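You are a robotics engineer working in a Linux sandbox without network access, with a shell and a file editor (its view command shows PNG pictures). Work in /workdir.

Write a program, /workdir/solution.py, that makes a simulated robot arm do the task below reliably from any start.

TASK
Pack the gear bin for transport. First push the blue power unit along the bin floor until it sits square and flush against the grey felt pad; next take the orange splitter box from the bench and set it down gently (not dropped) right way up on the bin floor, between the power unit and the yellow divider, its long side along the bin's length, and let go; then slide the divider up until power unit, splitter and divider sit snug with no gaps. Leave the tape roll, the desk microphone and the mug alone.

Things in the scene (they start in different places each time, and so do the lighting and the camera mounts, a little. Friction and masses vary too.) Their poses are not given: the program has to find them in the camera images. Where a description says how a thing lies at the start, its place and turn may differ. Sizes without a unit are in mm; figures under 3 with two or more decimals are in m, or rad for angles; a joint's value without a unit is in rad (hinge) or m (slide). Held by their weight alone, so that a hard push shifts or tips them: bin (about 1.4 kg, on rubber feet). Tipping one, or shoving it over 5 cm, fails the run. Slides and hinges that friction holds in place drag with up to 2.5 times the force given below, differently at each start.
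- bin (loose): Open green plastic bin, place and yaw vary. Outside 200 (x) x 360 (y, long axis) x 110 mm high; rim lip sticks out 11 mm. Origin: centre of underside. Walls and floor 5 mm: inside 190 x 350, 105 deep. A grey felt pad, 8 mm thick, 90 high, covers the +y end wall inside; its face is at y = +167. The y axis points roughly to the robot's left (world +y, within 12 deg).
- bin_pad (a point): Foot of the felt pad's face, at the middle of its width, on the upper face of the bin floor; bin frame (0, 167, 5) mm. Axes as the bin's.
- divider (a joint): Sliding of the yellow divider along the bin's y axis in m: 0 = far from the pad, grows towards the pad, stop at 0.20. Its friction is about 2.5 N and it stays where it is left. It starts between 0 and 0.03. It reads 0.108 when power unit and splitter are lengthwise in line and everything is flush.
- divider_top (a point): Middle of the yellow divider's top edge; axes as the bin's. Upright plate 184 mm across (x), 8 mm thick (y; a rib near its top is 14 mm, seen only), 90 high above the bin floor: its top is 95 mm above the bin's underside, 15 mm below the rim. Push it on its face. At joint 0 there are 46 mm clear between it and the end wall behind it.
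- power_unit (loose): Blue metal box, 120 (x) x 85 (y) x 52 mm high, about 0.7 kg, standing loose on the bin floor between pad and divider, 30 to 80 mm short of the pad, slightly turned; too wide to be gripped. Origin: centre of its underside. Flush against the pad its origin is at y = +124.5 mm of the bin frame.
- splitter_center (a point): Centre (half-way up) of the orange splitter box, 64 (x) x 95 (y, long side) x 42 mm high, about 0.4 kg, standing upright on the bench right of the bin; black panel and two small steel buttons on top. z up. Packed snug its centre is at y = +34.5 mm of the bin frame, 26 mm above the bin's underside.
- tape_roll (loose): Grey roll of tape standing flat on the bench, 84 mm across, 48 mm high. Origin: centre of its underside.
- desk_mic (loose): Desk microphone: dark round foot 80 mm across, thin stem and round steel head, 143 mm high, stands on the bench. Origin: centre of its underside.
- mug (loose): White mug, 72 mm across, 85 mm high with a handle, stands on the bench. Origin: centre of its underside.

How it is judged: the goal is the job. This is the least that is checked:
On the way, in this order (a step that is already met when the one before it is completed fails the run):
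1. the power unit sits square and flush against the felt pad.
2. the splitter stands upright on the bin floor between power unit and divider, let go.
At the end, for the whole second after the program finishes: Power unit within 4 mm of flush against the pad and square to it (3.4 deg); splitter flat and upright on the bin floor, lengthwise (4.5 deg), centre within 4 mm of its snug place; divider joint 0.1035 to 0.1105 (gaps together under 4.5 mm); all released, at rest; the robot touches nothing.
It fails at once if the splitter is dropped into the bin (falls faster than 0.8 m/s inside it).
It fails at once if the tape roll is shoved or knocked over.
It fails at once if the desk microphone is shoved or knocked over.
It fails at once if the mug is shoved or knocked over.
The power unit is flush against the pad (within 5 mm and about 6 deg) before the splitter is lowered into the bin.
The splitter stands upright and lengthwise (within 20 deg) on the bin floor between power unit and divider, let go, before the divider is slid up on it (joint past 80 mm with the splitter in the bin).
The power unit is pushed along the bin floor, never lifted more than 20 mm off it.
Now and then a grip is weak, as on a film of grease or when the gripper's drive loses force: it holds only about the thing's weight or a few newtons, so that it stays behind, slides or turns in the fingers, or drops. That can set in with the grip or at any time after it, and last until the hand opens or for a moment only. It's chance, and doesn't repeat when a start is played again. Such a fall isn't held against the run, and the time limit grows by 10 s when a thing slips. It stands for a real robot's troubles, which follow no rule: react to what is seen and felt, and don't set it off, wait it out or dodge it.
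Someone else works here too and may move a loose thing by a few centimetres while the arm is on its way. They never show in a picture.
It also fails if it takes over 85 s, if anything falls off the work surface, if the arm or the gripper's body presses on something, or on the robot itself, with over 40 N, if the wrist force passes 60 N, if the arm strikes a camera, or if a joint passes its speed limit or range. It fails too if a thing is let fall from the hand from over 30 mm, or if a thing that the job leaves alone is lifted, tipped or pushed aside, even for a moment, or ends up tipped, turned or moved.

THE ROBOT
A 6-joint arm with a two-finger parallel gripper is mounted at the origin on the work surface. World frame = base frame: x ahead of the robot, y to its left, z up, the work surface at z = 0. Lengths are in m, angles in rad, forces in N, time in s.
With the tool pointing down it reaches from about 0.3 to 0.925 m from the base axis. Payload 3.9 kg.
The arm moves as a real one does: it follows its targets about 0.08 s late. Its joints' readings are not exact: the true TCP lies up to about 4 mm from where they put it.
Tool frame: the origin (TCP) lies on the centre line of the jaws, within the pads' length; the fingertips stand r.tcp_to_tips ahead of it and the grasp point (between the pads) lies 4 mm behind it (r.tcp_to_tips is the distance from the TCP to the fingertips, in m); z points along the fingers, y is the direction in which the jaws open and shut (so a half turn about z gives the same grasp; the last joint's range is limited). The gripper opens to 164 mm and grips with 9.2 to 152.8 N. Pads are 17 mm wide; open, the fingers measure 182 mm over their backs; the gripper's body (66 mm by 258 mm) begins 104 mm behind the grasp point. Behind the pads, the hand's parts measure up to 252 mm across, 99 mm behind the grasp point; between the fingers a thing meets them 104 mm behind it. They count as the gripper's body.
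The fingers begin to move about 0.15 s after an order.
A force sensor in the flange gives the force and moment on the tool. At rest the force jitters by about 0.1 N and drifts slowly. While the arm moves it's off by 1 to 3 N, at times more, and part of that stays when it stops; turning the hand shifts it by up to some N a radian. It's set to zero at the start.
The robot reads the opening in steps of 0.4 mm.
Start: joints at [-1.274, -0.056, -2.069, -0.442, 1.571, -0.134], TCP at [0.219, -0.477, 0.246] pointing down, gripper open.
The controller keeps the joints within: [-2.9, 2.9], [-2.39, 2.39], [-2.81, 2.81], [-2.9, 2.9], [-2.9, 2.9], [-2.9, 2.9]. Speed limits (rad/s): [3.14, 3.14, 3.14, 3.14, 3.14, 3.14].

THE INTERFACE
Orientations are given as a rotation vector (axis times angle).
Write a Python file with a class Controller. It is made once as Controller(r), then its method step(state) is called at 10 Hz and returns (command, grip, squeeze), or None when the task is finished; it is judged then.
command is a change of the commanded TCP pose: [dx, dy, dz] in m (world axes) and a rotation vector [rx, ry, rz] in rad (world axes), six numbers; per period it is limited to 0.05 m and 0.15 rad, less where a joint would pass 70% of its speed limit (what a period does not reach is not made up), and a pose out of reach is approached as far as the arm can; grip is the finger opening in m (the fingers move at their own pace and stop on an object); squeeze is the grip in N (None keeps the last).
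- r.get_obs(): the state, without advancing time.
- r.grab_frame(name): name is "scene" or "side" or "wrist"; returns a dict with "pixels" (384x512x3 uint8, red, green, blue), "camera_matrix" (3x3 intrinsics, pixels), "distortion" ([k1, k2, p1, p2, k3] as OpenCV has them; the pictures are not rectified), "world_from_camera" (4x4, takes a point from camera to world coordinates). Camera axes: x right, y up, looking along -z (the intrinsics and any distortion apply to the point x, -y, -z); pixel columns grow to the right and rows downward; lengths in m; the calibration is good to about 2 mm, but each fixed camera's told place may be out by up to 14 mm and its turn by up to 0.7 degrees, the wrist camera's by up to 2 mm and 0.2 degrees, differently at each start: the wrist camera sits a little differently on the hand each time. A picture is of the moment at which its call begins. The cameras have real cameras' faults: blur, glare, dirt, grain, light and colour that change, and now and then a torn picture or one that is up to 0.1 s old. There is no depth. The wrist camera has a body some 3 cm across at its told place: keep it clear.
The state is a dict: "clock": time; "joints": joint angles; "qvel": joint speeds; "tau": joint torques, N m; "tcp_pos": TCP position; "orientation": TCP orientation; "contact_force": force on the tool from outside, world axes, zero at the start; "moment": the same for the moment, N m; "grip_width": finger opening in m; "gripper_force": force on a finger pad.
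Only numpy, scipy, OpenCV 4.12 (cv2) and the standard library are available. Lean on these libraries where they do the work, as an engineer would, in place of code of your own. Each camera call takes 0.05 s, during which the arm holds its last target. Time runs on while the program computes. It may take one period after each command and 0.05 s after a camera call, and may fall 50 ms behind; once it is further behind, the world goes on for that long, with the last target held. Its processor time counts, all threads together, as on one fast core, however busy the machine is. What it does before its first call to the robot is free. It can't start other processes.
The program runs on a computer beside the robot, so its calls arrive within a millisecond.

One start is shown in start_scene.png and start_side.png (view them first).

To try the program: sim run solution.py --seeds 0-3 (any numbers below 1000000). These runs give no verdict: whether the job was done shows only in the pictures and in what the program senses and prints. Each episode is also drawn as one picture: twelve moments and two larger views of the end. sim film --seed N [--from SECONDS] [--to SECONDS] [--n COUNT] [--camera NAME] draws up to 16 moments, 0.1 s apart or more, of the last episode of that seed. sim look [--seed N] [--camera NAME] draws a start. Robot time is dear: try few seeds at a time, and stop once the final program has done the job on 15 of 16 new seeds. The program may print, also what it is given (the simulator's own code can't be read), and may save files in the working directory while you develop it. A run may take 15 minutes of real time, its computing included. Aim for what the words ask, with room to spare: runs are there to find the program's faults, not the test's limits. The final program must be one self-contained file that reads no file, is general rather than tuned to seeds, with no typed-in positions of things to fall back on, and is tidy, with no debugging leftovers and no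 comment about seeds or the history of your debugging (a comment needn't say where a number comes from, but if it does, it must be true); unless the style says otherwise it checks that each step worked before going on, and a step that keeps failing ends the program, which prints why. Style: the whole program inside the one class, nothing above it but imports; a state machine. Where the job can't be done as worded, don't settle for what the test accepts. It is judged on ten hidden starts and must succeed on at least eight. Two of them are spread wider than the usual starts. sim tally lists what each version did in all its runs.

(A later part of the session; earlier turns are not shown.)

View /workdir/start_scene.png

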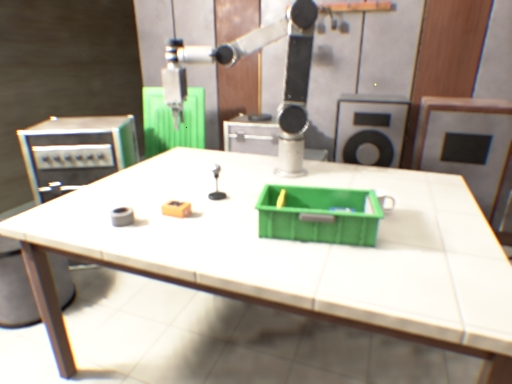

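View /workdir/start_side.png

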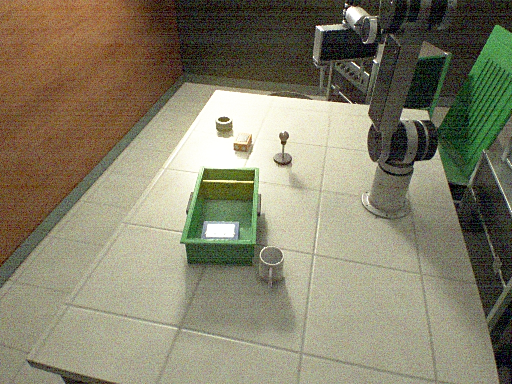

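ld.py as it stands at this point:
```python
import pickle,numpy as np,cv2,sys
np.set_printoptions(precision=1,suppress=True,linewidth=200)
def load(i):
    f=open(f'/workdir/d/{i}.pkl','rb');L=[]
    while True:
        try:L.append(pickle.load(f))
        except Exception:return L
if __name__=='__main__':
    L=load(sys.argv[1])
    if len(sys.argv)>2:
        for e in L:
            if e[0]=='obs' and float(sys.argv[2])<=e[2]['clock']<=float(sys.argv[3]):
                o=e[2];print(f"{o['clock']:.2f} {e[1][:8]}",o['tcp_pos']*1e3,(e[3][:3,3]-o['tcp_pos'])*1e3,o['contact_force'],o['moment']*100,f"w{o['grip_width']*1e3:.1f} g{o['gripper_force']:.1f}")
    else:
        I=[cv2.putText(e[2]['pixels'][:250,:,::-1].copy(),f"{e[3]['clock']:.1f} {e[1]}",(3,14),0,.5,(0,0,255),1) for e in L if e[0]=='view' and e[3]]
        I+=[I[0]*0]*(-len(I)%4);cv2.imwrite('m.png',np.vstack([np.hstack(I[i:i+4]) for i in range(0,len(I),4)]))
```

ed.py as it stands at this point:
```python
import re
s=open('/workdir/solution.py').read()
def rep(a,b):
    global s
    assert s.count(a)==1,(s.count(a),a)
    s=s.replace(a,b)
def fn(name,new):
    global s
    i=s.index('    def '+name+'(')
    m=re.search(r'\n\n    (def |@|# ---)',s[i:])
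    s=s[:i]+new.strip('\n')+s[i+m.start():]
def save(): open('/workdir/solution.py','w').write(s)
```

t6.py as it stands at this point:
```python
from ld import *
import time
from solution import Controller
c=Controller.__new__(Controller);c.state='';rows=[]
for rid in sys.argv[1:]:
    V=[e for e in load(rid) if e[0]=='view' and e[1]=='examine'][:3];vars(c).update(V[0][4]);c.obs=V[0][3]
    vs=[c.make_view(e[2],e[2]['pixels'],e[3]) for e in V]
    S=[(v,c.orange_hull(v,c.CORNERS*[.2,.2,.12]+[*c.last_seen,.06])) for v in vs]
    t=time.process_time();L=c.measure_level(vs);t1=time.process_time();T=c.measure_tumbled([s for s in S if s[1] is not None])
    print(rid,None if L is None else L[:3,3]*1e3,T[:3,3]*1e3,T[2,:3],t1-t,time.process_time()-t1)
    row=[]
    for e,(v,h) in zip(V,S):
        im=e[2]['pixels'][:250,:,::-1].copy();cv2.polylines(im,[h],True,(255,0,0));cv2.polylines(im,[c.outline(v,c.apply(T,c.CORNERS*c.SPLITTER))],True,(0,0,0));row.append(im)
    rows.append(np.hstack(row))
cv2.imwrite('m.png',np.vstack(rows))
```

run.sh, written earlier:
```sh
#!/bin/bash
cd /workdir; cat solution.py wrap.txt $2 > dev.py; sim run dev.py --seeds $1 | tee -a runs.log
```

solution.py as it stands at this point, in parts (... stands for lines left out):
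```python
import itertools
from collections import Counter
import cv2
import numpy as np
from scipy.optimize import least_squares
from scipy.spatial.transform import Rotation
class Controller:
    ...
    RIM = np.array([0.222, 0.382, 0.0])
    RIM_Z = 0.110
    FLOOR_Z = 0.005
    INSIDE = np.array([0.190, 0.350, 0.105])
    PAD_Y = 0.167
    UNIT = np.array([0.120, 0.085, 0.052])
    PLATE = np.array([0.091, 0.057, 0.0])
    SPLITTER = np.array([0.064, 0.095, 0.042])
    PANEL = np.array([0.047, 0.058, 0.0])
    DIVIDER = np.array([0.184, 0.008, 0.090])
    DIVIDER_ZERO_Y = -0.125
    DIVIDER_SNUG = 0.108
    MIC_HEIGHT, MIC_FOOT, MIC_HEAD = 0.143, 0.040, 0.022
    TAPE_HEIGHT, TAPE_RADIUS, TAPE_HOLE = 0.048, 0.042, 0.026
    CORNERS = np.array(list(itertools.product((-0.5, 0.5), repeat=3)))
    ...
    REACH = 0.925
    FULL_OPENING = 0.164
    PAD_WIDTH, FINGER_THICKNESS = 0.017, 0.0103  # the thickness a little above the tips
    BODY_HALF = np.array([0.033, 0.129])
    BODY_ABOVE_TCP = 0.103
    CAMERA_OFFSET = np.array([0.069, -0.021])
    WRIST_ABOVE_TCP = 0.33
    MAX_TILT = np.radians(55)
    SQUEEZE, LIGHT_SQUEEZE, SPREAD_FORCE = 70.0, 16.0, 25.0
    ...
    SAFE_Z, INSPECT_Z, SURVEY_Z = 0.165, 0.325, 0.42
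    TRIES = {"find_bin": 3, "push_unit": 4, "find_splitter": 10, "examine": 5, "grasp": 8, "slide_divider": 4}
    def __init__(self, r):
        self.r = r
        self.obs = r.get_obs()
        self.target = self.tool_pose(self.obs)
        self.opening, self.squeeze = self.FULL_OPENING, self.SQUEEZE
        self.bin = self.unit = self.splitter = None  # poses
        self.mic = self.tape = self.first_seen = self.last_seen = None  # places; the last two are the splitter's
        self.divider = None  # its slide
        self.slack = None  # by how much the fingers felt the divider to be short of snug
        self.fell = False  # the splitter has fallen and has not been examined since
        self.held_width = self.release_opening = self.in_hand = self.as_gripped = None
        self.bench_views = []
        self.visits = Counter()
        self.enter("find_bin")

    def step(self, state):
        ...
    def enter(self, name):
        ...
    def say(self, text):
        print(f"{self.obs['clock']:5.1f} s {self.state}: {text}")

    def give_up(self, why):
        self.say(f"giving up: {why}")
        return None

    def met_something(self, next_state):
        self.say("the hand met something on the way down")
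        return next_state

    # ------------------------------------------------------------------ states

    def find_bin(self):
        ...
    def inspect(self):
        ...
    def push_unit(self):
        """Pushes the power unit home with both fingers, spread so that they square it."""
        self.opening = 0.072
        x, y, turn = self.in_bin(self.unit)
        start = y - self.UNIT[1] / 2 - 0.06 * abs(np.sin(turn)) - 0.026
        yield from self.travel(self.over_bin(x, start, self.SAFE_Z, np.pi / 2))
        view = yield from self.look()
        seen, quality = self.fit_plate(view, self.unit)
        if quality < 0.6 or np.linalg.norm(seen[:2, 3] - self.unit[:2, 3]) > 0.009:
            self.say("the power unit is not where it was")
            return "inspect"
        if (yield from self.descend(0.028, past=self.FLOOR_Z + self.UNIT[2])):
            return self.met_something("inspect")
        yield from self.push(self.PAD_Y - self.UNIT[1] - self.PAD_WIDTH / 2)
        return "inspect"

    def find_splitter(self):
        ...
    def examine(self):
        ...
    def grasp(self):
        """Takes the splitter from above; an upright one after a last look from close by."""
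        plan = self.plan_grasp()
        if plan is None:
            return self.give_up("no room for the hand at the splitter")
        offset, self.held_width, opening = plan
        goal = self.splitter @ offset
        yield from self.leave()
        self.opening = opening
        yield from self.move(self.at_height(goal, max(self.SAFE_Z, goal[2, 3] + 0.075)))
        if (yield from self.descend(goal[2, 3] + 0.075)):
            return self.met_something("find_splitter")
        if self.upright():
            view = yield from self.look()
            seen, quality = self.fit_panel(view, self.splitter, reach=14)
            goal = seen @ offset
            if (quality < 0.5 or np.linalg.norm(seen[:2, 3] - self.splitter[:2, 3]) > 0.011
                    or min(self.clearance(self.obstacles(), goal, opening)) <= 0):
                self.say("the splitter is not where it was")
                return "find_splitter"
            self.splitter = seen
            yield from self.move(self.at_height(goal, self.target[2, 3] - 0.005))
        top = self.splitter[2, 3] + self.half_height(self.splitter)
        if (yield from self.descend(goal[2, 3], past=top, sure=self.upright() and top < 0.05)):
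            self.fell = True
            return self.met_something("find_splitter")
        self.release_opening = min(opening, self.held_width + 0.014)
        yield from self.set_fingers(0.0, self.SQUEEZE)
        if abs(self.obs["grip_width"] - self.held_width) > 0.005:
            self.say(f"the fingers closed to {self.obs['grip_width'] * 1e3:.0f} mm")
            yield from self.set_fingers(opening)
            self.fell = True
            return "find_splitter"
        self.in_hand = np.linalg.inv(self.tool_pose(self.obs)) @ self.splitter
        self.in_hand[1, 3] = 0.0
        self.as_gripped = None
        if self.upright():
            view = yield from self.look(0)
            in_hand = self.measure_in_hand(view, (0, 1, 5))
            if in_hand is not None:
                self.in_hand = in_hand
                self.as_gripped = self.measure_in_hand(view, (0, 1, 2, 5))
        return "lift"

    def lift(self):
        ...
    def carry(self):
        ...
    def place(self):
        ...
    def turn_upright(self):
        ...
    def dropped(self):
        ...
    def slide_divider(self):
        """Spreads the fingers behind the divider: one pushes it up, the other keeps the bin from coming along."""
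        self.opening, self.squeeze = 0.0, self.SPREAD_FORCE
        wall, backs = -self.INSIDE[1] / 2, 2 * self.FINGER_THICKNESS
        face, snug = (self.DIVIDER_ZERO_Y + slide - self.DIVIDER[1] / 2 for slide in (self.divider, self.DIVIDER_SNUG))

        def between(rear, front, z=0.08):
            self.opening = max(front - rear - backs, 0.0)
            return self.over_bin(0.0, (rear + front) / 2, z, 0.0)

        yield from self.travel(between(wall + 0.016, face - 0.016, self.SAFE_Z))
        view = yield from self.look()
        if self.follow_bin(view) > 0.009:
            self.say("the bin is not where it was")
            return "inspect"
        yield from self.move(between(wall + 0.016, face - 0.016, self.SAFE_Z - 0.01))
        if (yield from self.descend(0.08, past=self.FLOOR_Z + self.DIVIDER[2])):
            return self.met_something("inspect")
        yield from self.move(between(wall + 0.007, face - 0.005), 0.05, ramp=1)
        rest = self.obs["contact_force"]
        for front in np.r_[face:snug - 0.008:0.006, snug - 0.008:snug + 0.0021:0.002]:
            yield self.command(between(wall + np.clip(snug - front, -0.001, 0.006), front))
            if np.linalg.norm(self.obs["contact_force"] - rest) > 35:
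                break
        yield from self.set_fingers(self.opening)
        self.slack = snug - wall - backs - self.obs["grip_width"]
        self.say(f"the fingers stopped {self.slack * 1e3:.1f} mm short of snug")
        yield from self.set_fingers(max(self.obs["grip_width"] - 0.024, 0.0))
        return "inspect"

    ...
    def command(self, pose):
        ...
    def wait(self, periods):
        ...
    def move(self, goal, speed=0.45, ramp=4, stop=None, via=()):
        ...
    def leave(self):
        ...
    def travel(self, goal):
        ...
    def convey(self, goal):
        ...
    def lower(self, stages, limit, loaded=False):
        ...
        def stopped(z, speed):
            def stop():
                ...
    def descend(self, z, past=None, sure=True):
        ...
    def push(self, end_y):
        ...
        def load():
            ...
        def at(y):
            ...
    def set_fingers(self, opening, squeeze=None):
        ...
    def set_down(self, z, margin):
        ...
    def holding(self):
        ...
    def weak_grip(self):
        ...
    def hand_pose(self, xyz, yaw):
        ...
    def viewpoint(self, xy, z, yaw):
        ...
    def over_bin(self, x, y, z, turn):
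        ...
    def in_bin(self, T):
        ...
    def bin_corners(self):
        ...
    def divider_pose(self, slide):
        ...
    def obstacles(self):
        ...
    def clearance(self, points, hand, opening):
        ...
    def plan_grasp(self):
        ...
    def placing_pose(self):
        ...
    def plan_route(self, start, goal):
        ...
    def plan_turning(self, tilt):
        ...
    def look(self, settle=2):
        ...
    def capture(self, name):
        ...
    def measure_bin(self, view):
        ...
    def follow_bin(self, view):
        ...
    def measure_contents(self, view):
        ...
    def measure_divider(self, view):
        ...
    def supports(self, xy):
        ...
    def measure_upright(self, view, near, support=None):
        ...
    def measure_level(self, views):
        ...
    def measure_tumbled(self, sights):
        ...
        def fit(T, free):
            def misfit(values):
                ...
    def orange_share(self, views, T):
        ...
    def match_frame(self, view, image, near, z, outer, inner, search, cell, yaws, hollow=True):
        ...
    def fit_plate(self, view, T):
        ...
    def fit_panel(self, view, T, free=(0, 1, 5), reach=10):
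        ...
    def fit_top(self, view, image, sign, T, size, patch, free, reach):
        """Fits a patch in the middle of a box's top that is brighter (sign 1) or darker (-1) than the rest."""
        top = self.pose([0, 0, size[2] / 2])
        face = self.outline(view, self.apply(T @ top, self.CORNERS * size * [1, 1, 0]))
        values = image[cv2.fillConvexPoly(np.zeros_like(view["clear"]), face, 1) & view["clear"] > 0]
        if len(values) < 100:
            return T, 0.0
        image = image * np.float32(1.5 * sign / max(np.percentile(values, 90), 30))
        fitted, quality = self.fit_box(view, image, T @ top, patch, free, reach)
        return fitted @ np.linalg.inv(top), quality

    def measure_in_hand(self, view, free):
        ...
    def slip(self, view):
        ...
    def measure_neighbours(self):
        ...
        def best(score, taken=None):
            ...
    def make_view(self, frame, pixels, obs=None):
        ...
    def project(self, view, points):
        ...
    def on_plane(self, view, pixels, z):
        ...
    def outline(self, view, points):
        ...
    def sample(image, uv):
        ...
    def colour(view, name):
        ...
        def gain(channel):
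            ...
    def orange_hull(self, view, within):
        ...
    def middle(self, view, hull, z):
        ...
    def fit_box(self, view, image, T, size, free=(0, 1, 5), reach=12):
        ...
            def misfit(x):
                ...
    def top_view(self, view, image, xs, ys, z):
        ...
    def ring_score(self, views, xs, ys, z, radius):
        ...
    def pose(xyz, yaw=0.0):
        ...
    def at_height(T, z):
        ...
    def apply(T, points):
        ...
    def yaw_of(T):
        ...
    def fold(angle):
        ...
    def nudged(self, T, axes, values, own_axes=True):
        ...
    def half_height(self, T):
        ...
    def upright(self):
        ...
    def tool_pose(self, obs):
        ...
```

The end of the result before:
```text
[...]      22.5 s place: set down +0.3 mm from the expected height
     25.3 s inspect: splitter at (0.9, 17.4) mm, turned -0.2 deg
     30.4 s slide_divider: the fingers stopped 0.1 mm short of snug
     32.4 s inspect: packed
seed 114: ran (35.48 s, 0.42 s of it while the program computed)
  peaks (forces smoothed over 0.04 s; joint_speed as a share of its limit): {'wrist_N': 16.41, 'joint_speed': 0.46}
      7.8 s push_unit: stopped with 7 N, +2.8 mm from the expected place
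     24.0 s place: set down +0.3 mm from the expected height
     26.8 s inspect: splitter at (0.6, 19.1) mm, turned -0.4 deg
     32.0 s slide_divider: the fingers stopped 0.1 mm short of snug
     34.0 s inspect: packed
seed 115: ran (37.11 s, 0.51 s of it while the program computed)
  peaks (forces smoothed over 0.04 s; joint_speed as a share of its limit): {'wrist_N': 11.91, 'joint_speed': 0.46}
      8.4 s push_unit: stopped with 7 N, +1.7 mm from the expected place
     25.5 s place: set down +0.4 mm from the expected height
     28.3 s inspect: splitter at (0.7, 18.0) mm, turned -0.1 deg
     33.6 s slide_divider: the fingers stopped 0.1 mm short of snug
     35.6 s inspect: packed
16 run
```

```bash
cd /workdir; ./run.sh 102-103 | grep -v drawn > o.txt; cat o.txt; python3 - <<'E'
from ld import *
import re
from solution import Controller
c=Controller.__new__(Controller)
a,b=re.findall(r'ID (\w+)',open('o.txt').read())
def draw(e,v,T,box,patch):
    im=e[2]['pixels'][:250,:,::-1].copy();cv2.polylines(im,[c.outline(v,c.apply(T,c.CORNERS*patch+[0,0,box[2]/2]))],True,(0,0,255));return im
r1=[]
for e in [e for e in load(a) if e[0]=='view' and e[3]][:4]:
    vars(c).update(e[4]);v=c.make_view(e[2],e[2]['pixels'],e[3])
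    if e[1]=='inspect':c.measure_bin(v);c.measure_contents(v)
    T,q=c.fit_plate(v,c.unit);print(e[1],(T-c.unit)[:2,3]*1e3,q);r1.append(draw(e,v,T,c.UNIT,c.PLATE))
r2=[]
for e in [e for e in load(b) if e[0]=='view' and e[1] in('grasp','lift')][:4]:
    vars(c).update(e[4]);v=c.make_view(e[2],e[2]['pixels'],e[3]);T0=c.splitter if e[3]['gripper_force']<1 else v['tool']@c.in_hand
    T,q=c.fit_panel(v,T0,reach=14);print(e[1],(T-T0)[:2,3]*1e3,q);r2.append(draw(e,v,T,c.SPLITTER,c.PANEL))
cv2.imwrite('m.png',np.vstack([np.hstack(r) for r in(r1,r2)]))
E
```

View /workdir/m.png

```text
seed 102: ran (18.61 s, 0.36 s of it while the program computed)
  peaks (forces smoothed over 0.04 s; joint_speed as a share of its limit): {'wrist_N': 2.89, 'joint_speed': 0.41}
  printed:
    ID r181163854
      2.1 s inspect: power unit 58.0 mm from the pad, turned 1.0 deg; divider at 15.8 mm
      3.9 s push_unit: the power unit is not where it was
      5.8 s inspect: power unit 58.0 mm from the pad, turned 0.9 deg; divider at 15.5 mm
      7.7 s push_unit: the power unit is not where it was
      9.5 s inspect: power unit 58.0 mm from the pad, turned 0.9 deg; divider at 15.4 mm
     11.5 s push_unit: the power unit is not where it was
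     13.3 s inspect: power unit 58.1 mm from the pad, turned 0.9 deg; divider at 15.5 mm
     15.2 s push_unit: the power unit is not where it was
     17.1 s inspect: power unit 58.1 mm from the pad, turned 0.9 deg; divider at 15.4 mm
     17.1 s inspect: giving up: 'push_unit' keeps failing
seed 103: ran (34.55 s, 0.55 s of it while the program computed)
  peaks (forces smoothed over 0.04 s; joint_speed as a share of its limit): {'wrist_N': 14.06, 'joint_speed': 0.45}; upsets: ['splitter was moved 18 mm at 13.9 s']
  printed:
    ID r181181171
      2.3 s inspect: power unit 75.5 mm from the pad, turned 2.6 deg; divider at 9.6 mm
      8.6 s push_unit: stopped with 8 N, +3.9 mm from the expected place
     11.1 s inspect: power unit 1.2 mm from the pad, turned 0.8 deg; divider at 9.3 mm
     12.8 s grasp: gripping across 64 mm with 69 mm of room
     23.0 s place: set down +0.2 mm from the expected height
     25.8 s inspect: power unit 1.1 mm from the pad, turned 0.8 deg; divider at 9.5 mm
     25.8 s inspect: splitter at (-0.7, 5.0) mm, turned 0.7 deg
     31.0 s slide_divider: the fingers stopped 0.1 mm short of snug
     33.0 s inspect: power unit 1.0 mm from the pad, turned 0.7 deg; divider at 105.9 mm
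     33.0 s inspect: packed
2 run
inspect [0. 0.] 0.9264705882352942
push_unit [-0.6  1.7] 0.5145631067961165
inspect [-0. -0.] 0.9428571428571428
push_unit [-1.  1.] 0.49514563106796117
grasp [-3.2 -0.7] 0.6545454545454545
grasp [-0.8 -0.1] 0.34210526315789475
lift [-0.8 -0.1] 0.34210526315789475
lift [-0.9  0.7] 0.32432432432432434
```

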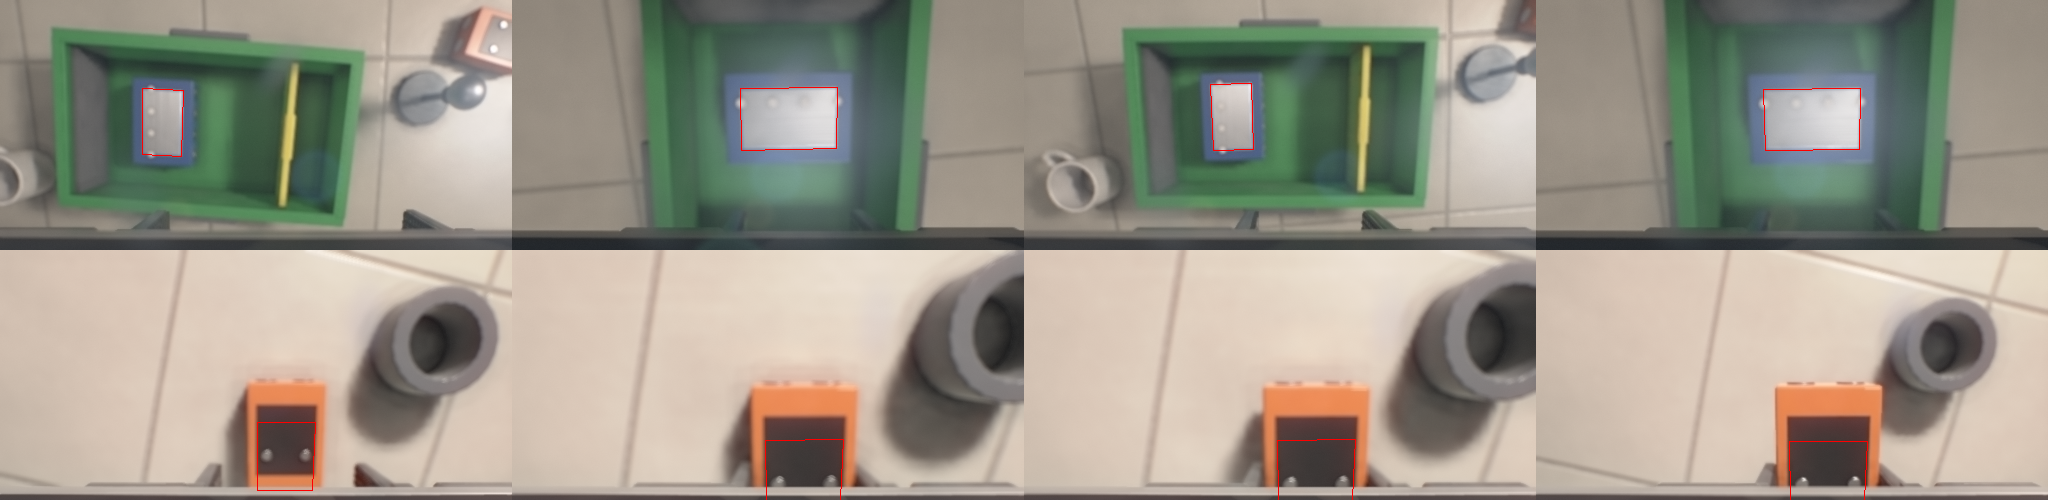

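```bash
cd /workdir; python3 - <<'E'
from ed import *
rep("1.5 * sign / max(np.percentile(values, 90), 30)","1.2 * sign / max(np.ptp(np.percentile(values, (10, 90))), 25)")
rep("        self.bench_views = []\n","        self.doubted = None  # the last pose that a close look did not bear out\n        self.bench_views = []\n")
rep('''    def met_something(self''','''    def look_again(self, what, pose):
        """Whether to measure anew what a close look did not bear out: not if that has just given the same pose."""
        if self.doubted is not None and np.linalg.norm(pose[:3, 3] - self.doubted[:3, 3]) < 0.004:
            return False
        self.doubted = pose
        self.say(f"the {what} does not seem to be where it was")
        return True

    def met_something(self''')
rep('''        if quality < 0.6 or np.linalg.norm(seen[:2, 3] - self.unit[:2, 3]) > 0.009:
            self.say("the power unit is not where it was")
''','''        moved = quality < 0.7 or np.linalg.norm(seen[:2, 3] - self.unit[:2, 3]) > 0.009
        if moved and self.look_again("power unit", self.unit):
''')
rep('''            goal = seen @ offset
            if (quality < 0.5 or np.linalg.norm(seen[:2, 3] - self.splitter[:2, 3]) > 0.011
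                    or min(self.clearance(self.obstacles(), goal, opening)) <= 0):
                self.say("the splitter is not where it was")
                return "find_splitter"
            self.splitter = seen
''','''            if (quality > 0.8 and np.linalg.norm(seen[:2, 3] - self.splitter[:2, 3]) < 0.011
                    and min(self.clearance(self.obstacles(), seen @ offset, opening)) > 0):
                self.splitter, goal = seen, seen @ offset
            elif self.look_again("splitter", self.splitter):
                return "find_splitter"
''')
rep('''        if self.follow_bin(view) > 0.009:
            self.say("the bin is not where it was")
''','''        expected = self.bin
        if self.follow_bin(view) > 0.009 and self.look_again("bin", expected):
''')
save()
E
cat > t9.py <<'E'
from ld import *
import glob,os
from solution import Controller
c=Controller.__new__(Controller);c.state='';R={k:[] for k in('push','close','hand','slip','survey','insp','follow')}
for f in sorted(glob.glob('d/r*.pkl')):
    L=load(os.path.basename(f)[:-4]);ref=None
    if not any('slack' in e[4] or e[1]=='lift' for e in L if e[0]=='view') and '1811' not in f: continue
    for e in L:
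        if e[0]!='view' or not e[3]:continue
        vars(c).update(e[4]);v=c.make_view(e[2],e[2]['pixels'],e[3])
        if e[1]=='push_unit':R['push'].append(c.fit_plate(v,c.unit)[1])
        if e[1]=='inspect':c.measure_bin(v);R['insp'].append(c.measure_contents(v))
        if e[1]=='slide_divider':R['follow'].append(c.follow_bin(v)*1e3)
        if e[1]=='grasp' and e[3]['gripper_force']<1:R['close'].append(c.fit_panel(v,c.splitter,reach=14)[1])
        if e[1]=='grasp' and e[3]['gripper_force']>1:
            H=c.measure_in_hand(v,(0,1,5));R['hand'].append(H is not None);c.as_gripped=None
            if H is not None:c.in_hand=H;ref=c.measure_in_hand(v,(0,1,2,5))
            else:ref=None
        if e[1] in('lift','place','carry') and ref is not None and c.upright():c.as_gripped=ref;R['slip'].append(c.slip(v)*1e3)
np.set_printoptions(precision=2)
for k,v in R.items():print(k,np.sort(np.array(v,float)))
E
python3 t9.py;  python3 t6.py r9401279257 r9401212286 r9401211539 r9401232742 r9674865465 r9674955967
```

```text
push [0.92 0.92 0.92 0.92 0.92 0.92 0.92 0.92 0.92 0.92 0.92 0.92 0.92 0.92 0.92 0.92 0.92 0.92 0.92 0.92 0.92 0.92 0.93 0.93 0.93 0.93 0.93 0.93]
close [0.   0.   0.   0.   0.   0.   0.   0.   0.62 0.65 0.95 1.   1.   1.   1.   1.   1.   1.   1.   1.   1.   1.   1.   1.   1.   1.   1.   1.   1.   1.   1.   1.   1.   1.   1.   1.   1.   1.   1.
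 1.   1.   1.   1.   1.   1.  ]
hand [0. 1. 1. 1. 1. 1. 1. 1. 1. 1. 1. 1. 1. 1. 1. 1. 1. 1. 1. 1. 1. 1. 1. 1. 1. 1. 1. 1. 1. 1. 1. 1. 1. 1. 1. 1.]
slip [0.1  0.11 0.11 0.16 0.2  0.23 0.24 0.25 0.25 0.25 0.26 0.27 0.28 0.28 0.3  0.31 0.31 0.32 0.33 0.33 0.34 0.35 0.36 0.36 0.37 0.37 0.37 0.38 0.38 0.39 0.41 0.44 0.44 0.47 0.48 0.52 0.53 0.63 0.64
 0.67 0.86 0.91 1.17 1.22 1.23 1.36 1.39 1.44 1.45 1.47 1.48 1.51 1.56 1.57 1.74 2.82 2.83 3.04 3.06 3.2  3.38 7.9  8.2   inf  inf  inf  inf]
survey []
insp [1. 1. 1. 1. 1. 1. 1. 1. 1. 1. 1. 1. 1. 1. 1. 1. 1. 1. 1. 1. 1. 1. 1. 1. 1. 1. 1. 1. 1. 1. 1. 1. 1. 1. 1. 1. 1. 1. 1. 1. 1. 1. 1. 1. 1. 1. 1. 1. 1. 1. 1. 1. 1. 1. 1. 1. 1. 1. 1. 1. 1. 1. 1. 1. 1. 1.
 1. 1. 1. 1. 1. 1. 1. 1. 1. 1. 1. 1. 1. 1. 1. 1. 1. 1. 1. 1. 1. 1. 1. 1. 1. 1. 1. 1. 1. 1. 1. 1. 1. 1. 1. 1.]
follow [0.5  0.62 0.9  0.99 1.26 1.34 1.37 1.4  1.42 1.9  1.94 1.99 2.52 3.01 3.12]
r9401279257 [553.9 102.   26. ] [550.5 101.3  26. ] [0. 0. 1.] 0.14829621800000004 0.2083252499999999
r9401212286 [670.  -73.7  21. ] [668.  -73.4  21. ] [0. 0. 1.] 0.12133813000000004 0.17050726100000002
r9401211539 None [ 565.6 -188.4   32. ] [1. 0. 0.] 0.13472674200000023 0.22710502599999982
r9401232742 None [612.6   2.5  52.5] [0. 1. 0.] 0.2249712100000001 0.30220756800000004
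r9674865465 None [527.2 232.9  26. ] [0. 0. 1.] 0.21880776099999988 0.20772721300000008
r9674955967 None [502.4 -20.6  37. ] [1. 0. 0.] 0.1966520049999998 0.2220811020000002
```

```bash
cd /workdir; sed -i "s/R\['slip'\].append(c.slip(v)\*1e3)/R['slip'].append(c.slip(v)*1e3);R['slip'][-1]>4 and print(f,e[1],e[3]['clock'],R['slip'][-1],e[3]['gripper_force'],e[3]['grip_width'])/" t9.py; python3 t9.py | grep pkl; sim run solution.py --seeds 102-103 | grep -v -e drawn -e printed -e 'gripping' -e 'inspect: power'
```

```text
d/r9024840943.pkl place 20.8083 inf 0.0 0.02793
d/r9024890172.pkl place 22.1833 inf 0.0 0.012768
d/r9060199413.pkl carry 24.1167 8.203857523954722 10.105876475572586 0.06384
d/r9401279257.pkl place 26.5667 inf 0.0 0.012768
d/r9674865480.pkl place 27.1583 inf 0.0 0.012768
d/r9674865480.pkl lift 66.8 7.900179848207523 69.9818766117096 0.063441
seed 102: ran (38.76 s, 0.61 s of it while the program computed)
  peaks (forces smoothed over 0.04 s; joint_speed as a share of its limit): {'wrist_N': 17.46, 'joint_speed': 0.61}; upsets: ['splitter was moved 26 mm at 14.0 s']
      7.8 s push_unit: stopped with 11 N, +3.8 mm from the expected place
     15.0 s grasp: the splitter does not seem to be where it was
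     27.4 s place: set down +4.0 mm from the expected height
     30.1 s inspect: splitter at (0.8, 18.8) mm, turned 0.2 deg
     35.2 s slide_divider: the fingers stopped 0.1 mm short of snug
     37.2 s inspect: packed
seed 103: ran (39.24 s, 0.54 s of it while the program computed)
  peaks (forces smoothed over 0.04 s; joint_speed as a share of its limit): {'wrist_N': 14.63, 'joint_speed': 0.46}; upsets: ['splitter was moved 18 mm at 13.8 s']
      8.6 s push_unit: stopped with 8 N, +3.9 mm from the expected place
     14.9 s grasp: the splitter does not seem to be where it was
     27.7 s place: set down +0.2 mm from the expected height
     30.5 s inspect: splitter at (-0.1, 18.1) mm, turned 0.4 deg
     35.7 s slide_divider: the fingers stopped 0.1 mm short of snug
     37.7 s inspect: packed
2 run
```

```bash
cd /workdir; md5sum solution.py; sim run solution.py --seeds 200-215 > final.log; grep -v -e drawn -e printed -e 'push_unit: stopped' final.log | awk '/inspect: power/{p=$0;next} /packed|giving/{print p} {print}' | cut -c1-200 | sed 's/peaks (forces.*limit)//'; python3 - <<'E'
import cv2,numpy as np,re
P=re.findall(r'picture: (\S+)',open('/workdir/final.log').read())
I=[cv2.imread(p)[675:] for p in P]
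T=[np.hstack([i[:280,40:560][::1],cv2.resize(i[60:400,700:1100],(330,280))]) for i in I]
cv2.imwrite('/workdir/m.png',cv2.resize(np.vstack([np.hstack(T[i:i+2]) for i in range(0,16,2)]),None,fx=.9,fy=.9))
E
```

View /workdir/m.png

```text
88a56192f9dc80c3a15e997438d92be5  solution.py
seed 200: ran (35.18 s, 0.42 s of it while the program computed)
  : {'wrist_N': 11.19, 'joint_speed': 0.44}
     13.2 s grasp: gripping across 64 mm with 100 mm of room
     23.8 s place: set down +0.3 mm from the expected height
     26.6 s inspect: splitter at (0.4, 18.8) mm, turned 0.1 deg
     31.7 s slide_divider: the fingers stopped 0.1 mm short of snug
     33.7 s inspect: power unit 0.9 mm from the pad, turned 0.4 deg; divider at 106.3 mm
     33.7 s inspect: packed
seed 201: ran (33.17 s, 0.42 s of it while the program computed)
  : {'wrist_N': 12.72, 'joint_speed': 0.48}
     13.3 s grasp: gripping across 95 mm with 15 mm of room
     22.9 s place: set down +2.8 mm from the expected height
     24.8 s inspect: splitter at (-0.3, 7.7) mm, turned -0.2 deg
     29.6 s slide_divider: the fingers stopped 0.1 mm short of snug
     31.6 s inspect: power unit 1.6 mm from the pad, turned -0.1 deg; divider at 106.1 mm
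     31.6 s inspect: packed
seed 202: ran (39.38 s, 0.42 s of it while the program computed)
  : {'wrist_N': 15.88, 'joint_speed': 0.47}
     13.5 s grasp: gripping across 64 mm with 60 mm of room
     17.9 s lift: the splitter slips in the fingers
     18.2 s lift: set down +3.5 mm from the expected height
     18.7 s grasp: gripping across 64 mm with 57 mm of room
     27.9 s place: set down +0.2 mm from the expected height
     30.7 s inspect: splitter at (0.6, 18.6) mm, turned 0.4 deg
     35.9 s slide_divider: the fingers stopped 0.1 mm short of snug
     37.9 s inspect: power unit 0.9 mm from the pad, turned 0.1 deg; divider at 107.0 mm
     37.9 s inspect: packed
seed 203: ran (36.98 s, 0.53 s of it while the program computed)
  : {'wrist_N': 9.23, 'joint_speed': 0.42}; upsets: ['splitter was moved 23 mm at 13.8 s']
     12.8 s grasp: gripping across 95 mm with 14 mm of room
     14.6 s grasp: the splitter does not seem to be where it was
     16.2 s grasp: gripping across 95 mm with 31 mm of room
     26.2 s place: set down +0.4 mm from the expected height
     28.2 s inspect: splitter at (0.6, 7.7) mm, turned 0.1 deg
     33.5 s slide_divider: the fingers stopped 0.1 mm short of snug
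     35.5 s inspect: power unit 2.1 mm from the pad, turned 0.1 deg; divider at 105.7 mm
     35.5 s inspect: packed
seed 204: ran (36.44 s, 0.49 s of it while the program computed)
  : {'wrist_N': 15.68, 'joint_speed': 0.45}
     13.5 s grasp: gripping across 64 mm with 100 mm of room
     25.2 s place: set down +0.2 mm from the expected height
     28.0 s inspect: splitter at (1.4, 19.3) mm, turned -0.1 deg
     32.9 s slide_divider: the fingers stopped 0.1 mm short of snug
     34.9 s inspect: power unit 0.3 mm from the pad, turned 0.0 deg; divider at 106.7 mm
     34.9 s inspect: packed
seed 205: ran (39.49 s, 0.64 s of it while the program computed)
  : {'wrist_N': 14.6, 'joint_speed': 0.47}; upsets: ['splitter was moved 21 mm at 14.7 s']
     13.5 s grasp: gripping across 64 mm with 45 mm of room
     15.8 s grasp: the splitter does not seem to be where it was
     17.8 s grasp: gripping across 64 mm with 25 mm of room
     28.2 s place: set down +0.3 mm from the expected height
     31.0 s inspect: splitter at (0.9, 18.3) mm, turned 0.2 deg
     35.9 s slide_divider: the fingers stopped 0.1 mm short of snug
     37.9 s inspect: power unit 1.3 mm from the pad, turned -0.0 deg; divider at 105.5 mm
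     37.9 s inspect: packed
seed 206: ran (37.27 s, 0.62 s of it while the program computed)
  : {'wrist_N': 13.01, 'joint_speed': 0.48}; upsets: ['splitter was moved 22 mm at 14.5 s']
     13.3 s grasp: gripping across 64 mm with 36 mm of room
     15.3 s grasp: the splitter does not seem to be where it was
     17.2 s grasp: gripping across 95 mm with 48 mm of room
     26.8 s place: set down +0.6 mm from the expected height
     28.8 s inspect: splitter at (0.4, 8.5) mm, turned -0.3 deg
     33.7 s slide_divider: the fingers stopped 0.1 mm short of snug
     35.7 s inspect: power unit 0.9 mm from the pad, turned -0.1 deg; divider at 106.6 mm
     35.7 s inspect: packed
seed 207: ran (43.58 s, 0.62 s of it while the program computed)
  : {'wrist_N': 14.26, 'joint_speed': 0.44}; upsets: ['splitter was moved 16 mm at 14.1 s']
     13.2 s grasp: gripping across 64 mm with 68 mm of room
     15.3 s grasp: the splitter does not seem to be where it was
     17.3 s grasp: gripping across 64 mm with 60 mm of room
     21.9 s lift: the splitter slips in the fingers
     22.2 s lift: set down +3.6 mm from the expected height
     22.7 s grasp: gripping across 64 mm with 60 mm of room
     32.1 s place: set down +0.2 mm from the expected height
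     34.9 s inspect: splitter at (1.6, 20.8) mm, turned -0.1 deg
     40.0 s slide_divider: the fingers stopped 0.1 mm short of snug
     42.0 s inspect: power unit -1.0 mm from the pad, turned 0.3 deg; divider at 106.9 mm
     42.0 s inspect: packed
seed 208: ran (41.08 s, 0.58 s of it while the program computed)
  : {'wrist_N': 8.59, 'joint_speed': 0.46}
     14.4 s grasp: gripping across 64 mm with 100 mm of room
     19.0 s lift: the splitter slips in the fingers
     19.4 s lift: set down +6.7 mm from the expected height
     19.9 s grasp: gripping across 64 mm with 100 mm of room
     29.8 s place: set down +0.6 mm from the expected height
     32.6 s inspect: splitter at (1.2, 18.4) mm, turned -0.0 deg
     37.5 s slide_divider: the fingers stopped 0.1 mm short of snug
     39.5 s inspect: power unit 0.4 mm from the pad, turned -0.1 deg; divider at 106.5 mm
     39.5 s inspect: packed
seed 209: ran (33.79 s, 0.54 s of it while the program computed)
  : {'wrist_N': 20.39, 'joint_speed': 0.44}
     12.9 s grasp: gripping across 64 mm with 26 mm of room
     22.4 s place: set down +0.6 mm from the expected height
     25.2 s inspect: splitter at (0.9, 19.5) mm, turned -0.4 deg
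     30.2 s slide_divider: the fingers stopped 0.1 mm short of snug
     32.2 s inspect: power unit -0.4 mm from the pad, turned 0.1 deg; divider at 106.7 mm
     32.2 s inspect: packed
seed 210: ran (36.57 s, 0.62 s of it while the program computed)
  : {'wrist_N': 16.76, 'joint_speed': 0.46}; upsets: ['splitter was moved 23 mm at 14.0 s']
     13.0 s grasp: gripping across 64 mm with 18 mm of room
     14.9 s grasp: the splitter does not seem to be where it was
     16.7 s grasp: gripping across 95 mm with 16 mm of room
     26.1 s place: set down +0.4 mm from the expected height
     28.1 s inspect: splitter at (0.5, 8.7) mm, turned 0.2 deg
     33.0 s slide_divider: the fingers stopped 0.1 mm short of snug
     35.0 s inspect: power unit 0.6 mm from the pad, turned 0.0 deg; divider at 107.0 mm
     35.0 s inspect: packed
seed 211: ran (41.25 s, 0.7 s of it while the program computed)
  : {'wrist_N': 12.24, 'joint_speed': 0.46}; upsets: ['splitter was moved 22 mm at 15.1 s']
     13.3 s grasp: gripping across 64 mm with 74 mm of room
     16.2 s grasp: the splitter does not seem to be where it was
     18.8 s grasp: gripping across 64 mm with 83 mm of room
     29.9 s place: set down +0.3 mm from the expected height
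     32.7 s inspect: splitter at (0.5, 18.3) mm, turned 0.0 deg
     37.7 s slide_divider: the fingers stopped 0.1 mm short of snug
     39.7 s inspect: power unit 1.0 mm from the pad, turned 0.9 deg; divider at 106.2 mm
     39.7 s inspect: packed
seed 212: ran (36.13 s, 0.48 s of it while the program computed)
  : {'wrist_N': 11.91, 'joint_speed': 0.44}
     13.7 s grasp: gripping across 64 mm with 42 mm of room
     24.5 s place: set down +0.3 mm from the expected height
     27.3 s inspect: splitter at (1.0, 19.3) mm, turned -0.2 deg
     32.6 s slide_divider: the fingers stopped 0.1 mm short of snug
     34.6 s inspect: power unit 0.4 mm from the pad, turned 0.2 deg; divider at 106.7 mm
     34.6 s inspect: packed
seed 213: ran (33.6 s, 0.55 s of it while the program computed)
  : {'wrist_N': 11.66, 'joint_speed': 0.43}
     13.1 s grasp: gripping across 95 mm with 36 mm of room
     22.9 s place: set down +0.6 mm from the expected height
     24.9 s inspect: splitter at (0.4, 9.0) mm, turned 0.1 deg
     30.1 s slide_divider: the fingers stopped 0.1 mm short of snug
     32.1 s inspect: power unit 0.0 mm from the pad, turned 0.5 deg; divider at 106.5 mm
     32.1 s inspect: packed
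seed 214: ran (49.58 s, 0.72 s of it while the program computed)
  : {'wrist_N': 11.76, 'joint_speed': 0.44}; upsets: ['splitter was moved 24 mm at 22.8 s']
     21.2 s grasp: gripping across 64 mm with 100 mm of room
     24.1 s grasp: the splitter does not seem to be where it was
     26.8 s grasp: gripping across 64 mm with 100 mm of room
     37.9 s place: set down +0.4 mm from the expected height
     40.7 s inspect: splitter at (0.6, 16.9) mm, turned -0.3 deg
     46.0 s slide_divider: the fingers stopped 0.1 mm short of snug
     48.0 s inspect: power unit 2.4 mm from the pad, turned 0.4 deg; divider at 105.3 mm
     48.0 s inspect: packed
seed 215: ran (41.55 s, 0.7 s of it while the program computed)
  : {'wrist_N': 14.54, 'joint_speed': 0.45}; upsets: ['splitter was moved 25 mm at 15.2 s']
     13.8 s grasp: gripping across 64 mm with 78 mm of room
     16.5 s grasp: the splitter does not seem to be where it was
     19.1 s grasp: gripping across 64 mm with 79 mm of room
     29.9 s place: set down +0.4 mm from the expected height
     32.7 s inspect: splitter at (0.8, 19.2) mm, turned 0.0 deg
     38.0 s slide_divider: the fingers stopped 0.1 mm short of snug
     40.0 s inspect: power unit 0.7 mm from the pad, turned 0.4 deg; divider at 106.2 mm
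     40.0 s inspect: packed
16 run
```

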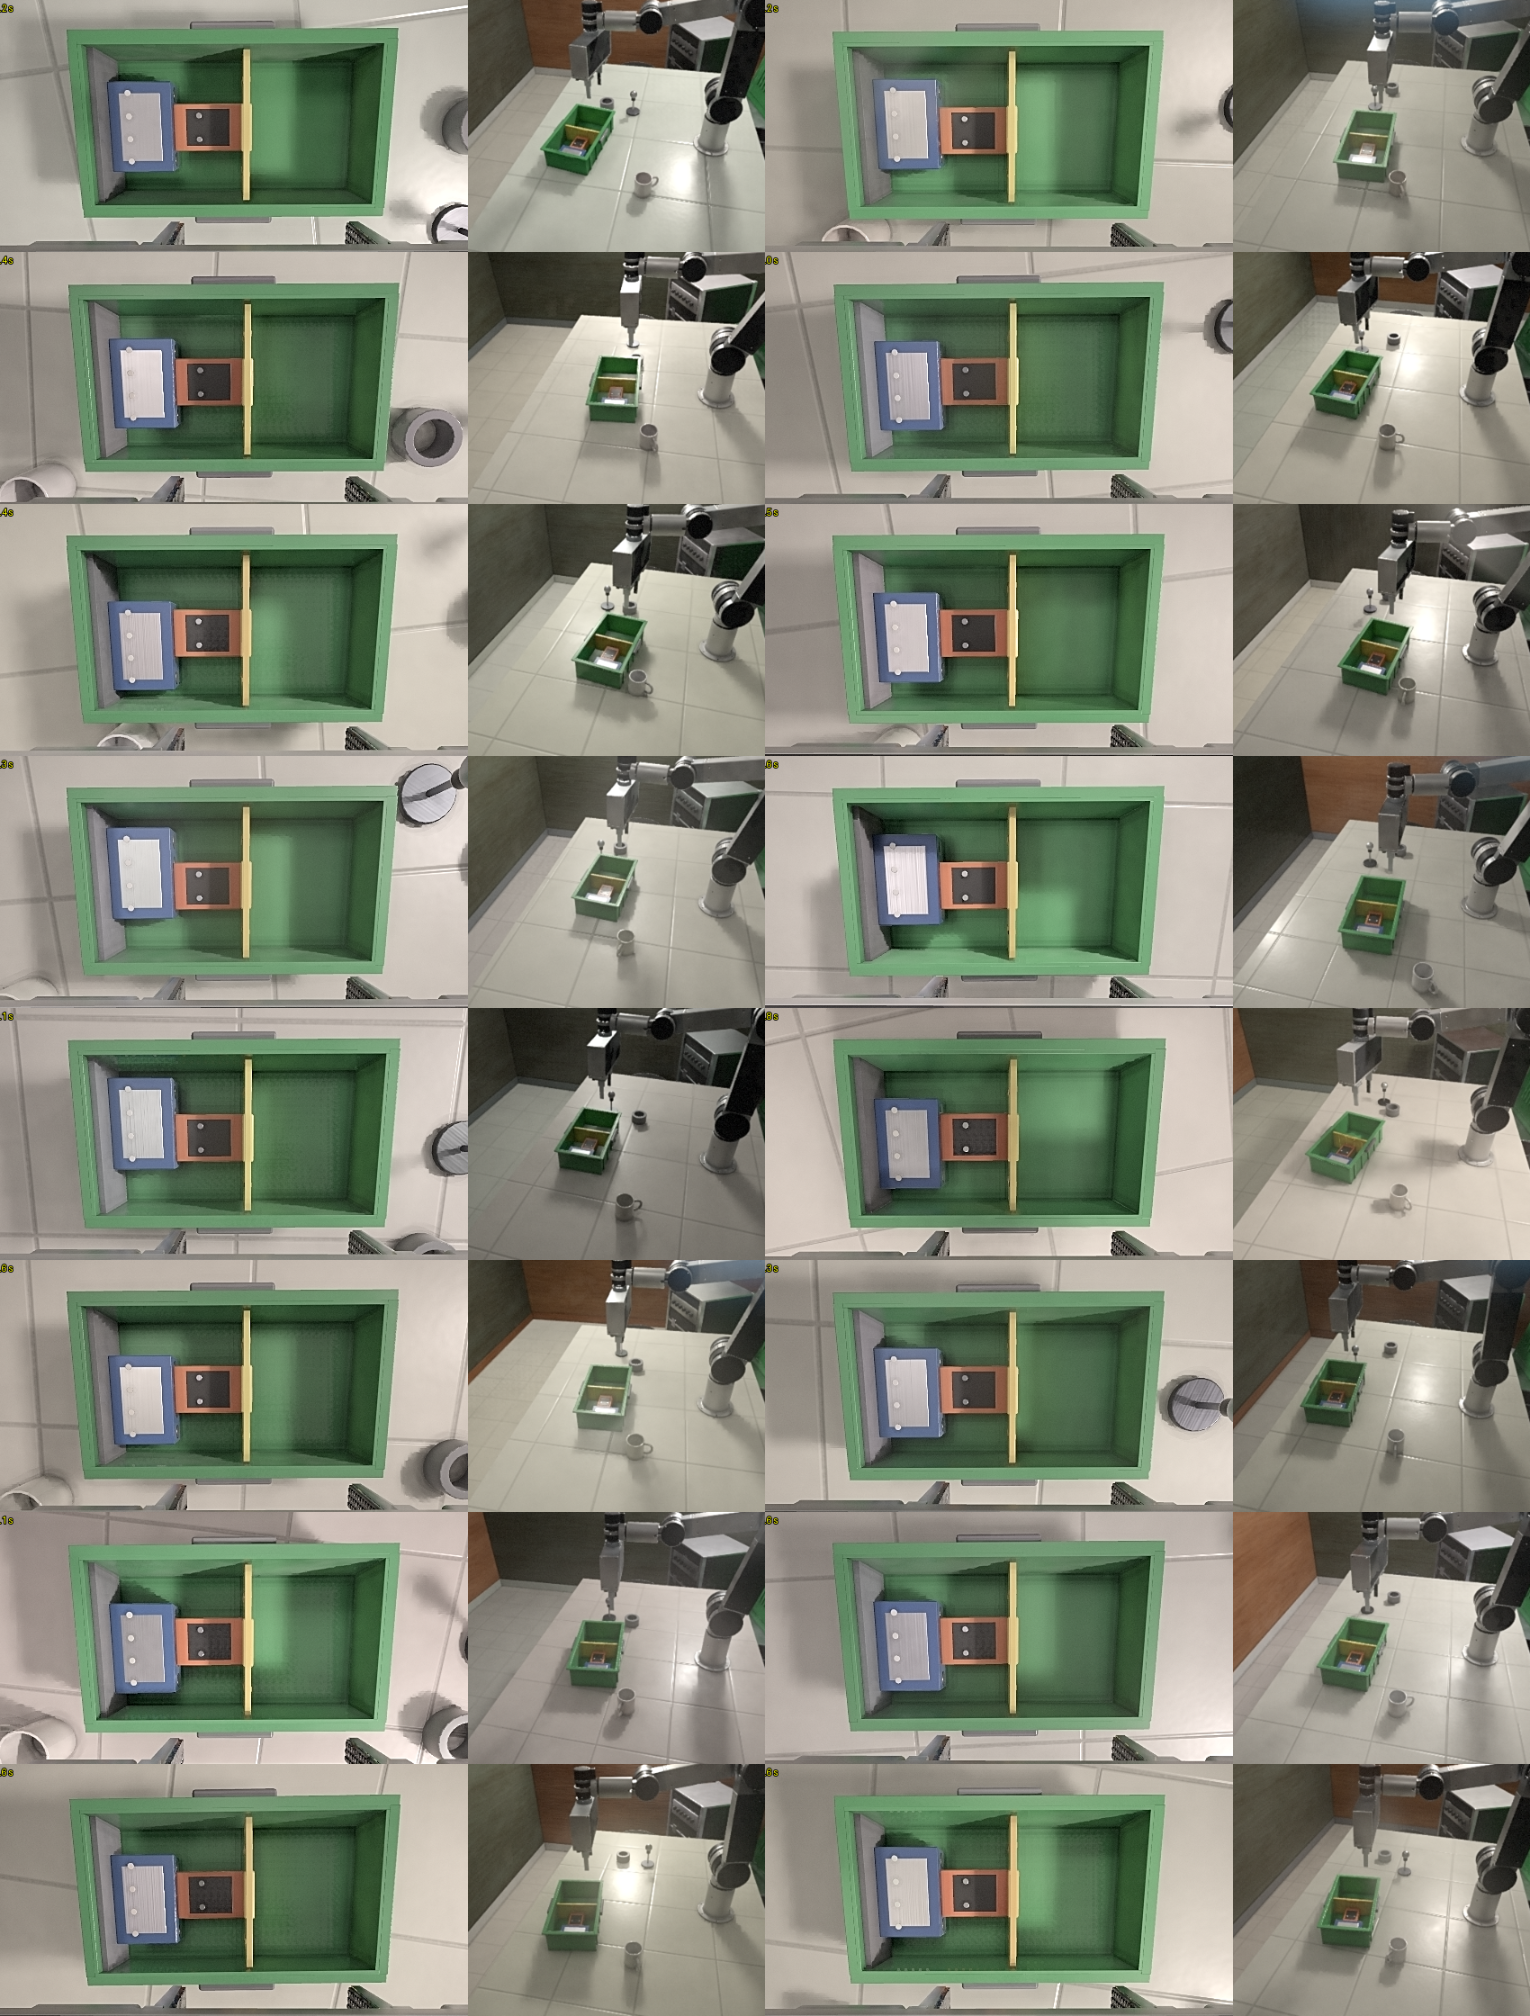

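```bash
cd /workdir; md5sum solution.py; grep -A12 '^seed 214: ran' final.log | cut -c1-160; sim tally | tail -30 | cut -c1-220; sed -n 1,20p solution.py; grep -n -i -e seed -e debug -e 'open(' -e pickle solution.py; grep -n '^[^ ]' solution.py
```

```text
88a56192f9dc80c3a15e997438d92be5  solution.py
seed 214: ran (49.58 s, 0.72 s of it while the program computed)
  peaks (forces smoothed over 0.04 s; joint_speed as a share of its limit): {'wrist_N': 11.76, 'joint_speed': 0.44}; upsets: ['splitter was moved 24 mm at 22.8 
  printed:
      2.7 s inspect: power unit 40.1 mm from the pad, turned -6.8 deg; divider at 2.2 mm
      8.5 s push_unit: stopped with 8 N, +2.8 mm from the expected place
     11.0 s inspect: power unit 2.8 mm from the pad, turned 0.1 deg; divider at 1.2 mm
     16.1 s push_unit: stopped with 8 N, +2.8 mm from the expected place
     18.6 s inspect: power unit 2.5 mm from the pad, turned 0.3 deg; divider at 1.0 mm
     21.2 s grasp: gripping across 64 mm with 100 mm of room
     24.1 s grasp: the splitter does not seem to be where it was
     26.8 s grasp: gripping across 64 mm with 100 mm of room
     37.9 s place: set down +0.4 mm from the expected height
     40.7 s inspect: power unit 2.4 mm from the pad, turned 0.4 deg; divider at 1.0 mm
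versions 1-2: 7 runs
version 3, dev.py: 2 runs, on seeds 3-4; peak wrist force 6 N, highest fall 0 mm, largest shift of a thing to be left alone 0 mm
version 4, dev.py: 2 runs, on seeds 3-4; peak wrist force 17 N, highest fall 0 mm, largest shift of a thing to be left alone 0 mm
version 5, dev.py: 4 runs, on seeds 4-7; peak wrist force 29 N, highest fall 0 mm, largest shift of a thing to be left alone 0 mm
version 6, dev.py: 4 runs, on seeds 5-8; peak wrist force 25 N, highest fall 0 mm, largest shift of a thing to be left alone 0 mm
version 7, dev.py: 2 runs, on seeds 5-6; peak wrist force 21 N, highest fall 0 mm, largest shift of a thing to be left alone 0 mm
version 8, dev.py: 8 runs, on seeds 9-16; peak wrist force 15 N, highest fall 0 mm, largest shift of a thing to be left alone 0 mm
version 9, dev.py: 6 runs, on seeds 20-25; peak wrist force 22 N, highest fall 112 mm, largest shift of a thing to be left alone 53 mm
version 10, dev.py: 4 runs, on seeds 21,23-25; peak wrist force 56 N, highest fall 98 mm, largest shift of a thing to be left alone 0 mm
version 11, dev.py: 4 runs, on seeds 24,26-28; peak wrist force 30 N, highest fall 98 mm, largest shift of a thing to be left alone 0 mm
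version 12, dev.py: 4 runs, on seeds 24,28,102-103; peak wrist force 25 N, highest fall 0 mm, largest shift of a thing to be left alone 0 mm
version 13, solution.py: 16 runs, on seeds 100-115; peak wrist force 17 N, highest fall 0 mm, largest shift of a thing to be left alone 0 mm
version 14, solution.py as it stands: 18 runs, on seeds 102-103,200-215; peak wrist force 20 N, highest fall 0 mm, largest shift of a thing to be left alone 0 mm
import itertools
from collections import Counter

import cv2
import numpy as np
from scipy.optimize import least_squares
from scipy.spatial.transform import Rotation


class Controller:
    """Packs the gear bin.

    A state machine: each state is a generator that yields one command per period and returns the name of
    the next state. Every action leads back to `inspect`, which looks into the bin, so checking that action,
    and picks the first part of the job that is still open. Poses are 4x4 matrices of a box's centre, in m.
    """

    # The things.
    RIM = np.array([0.222, 0.382, 0.0])
    RIM_Z = 0.110
1:import itertools
2:from collections import Counter
4:import cv2
5:import numpy as np
6:from scipy.optimize import least_squares
7:from scipy.spatial.transform import Rotation
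10:class Controller:
```

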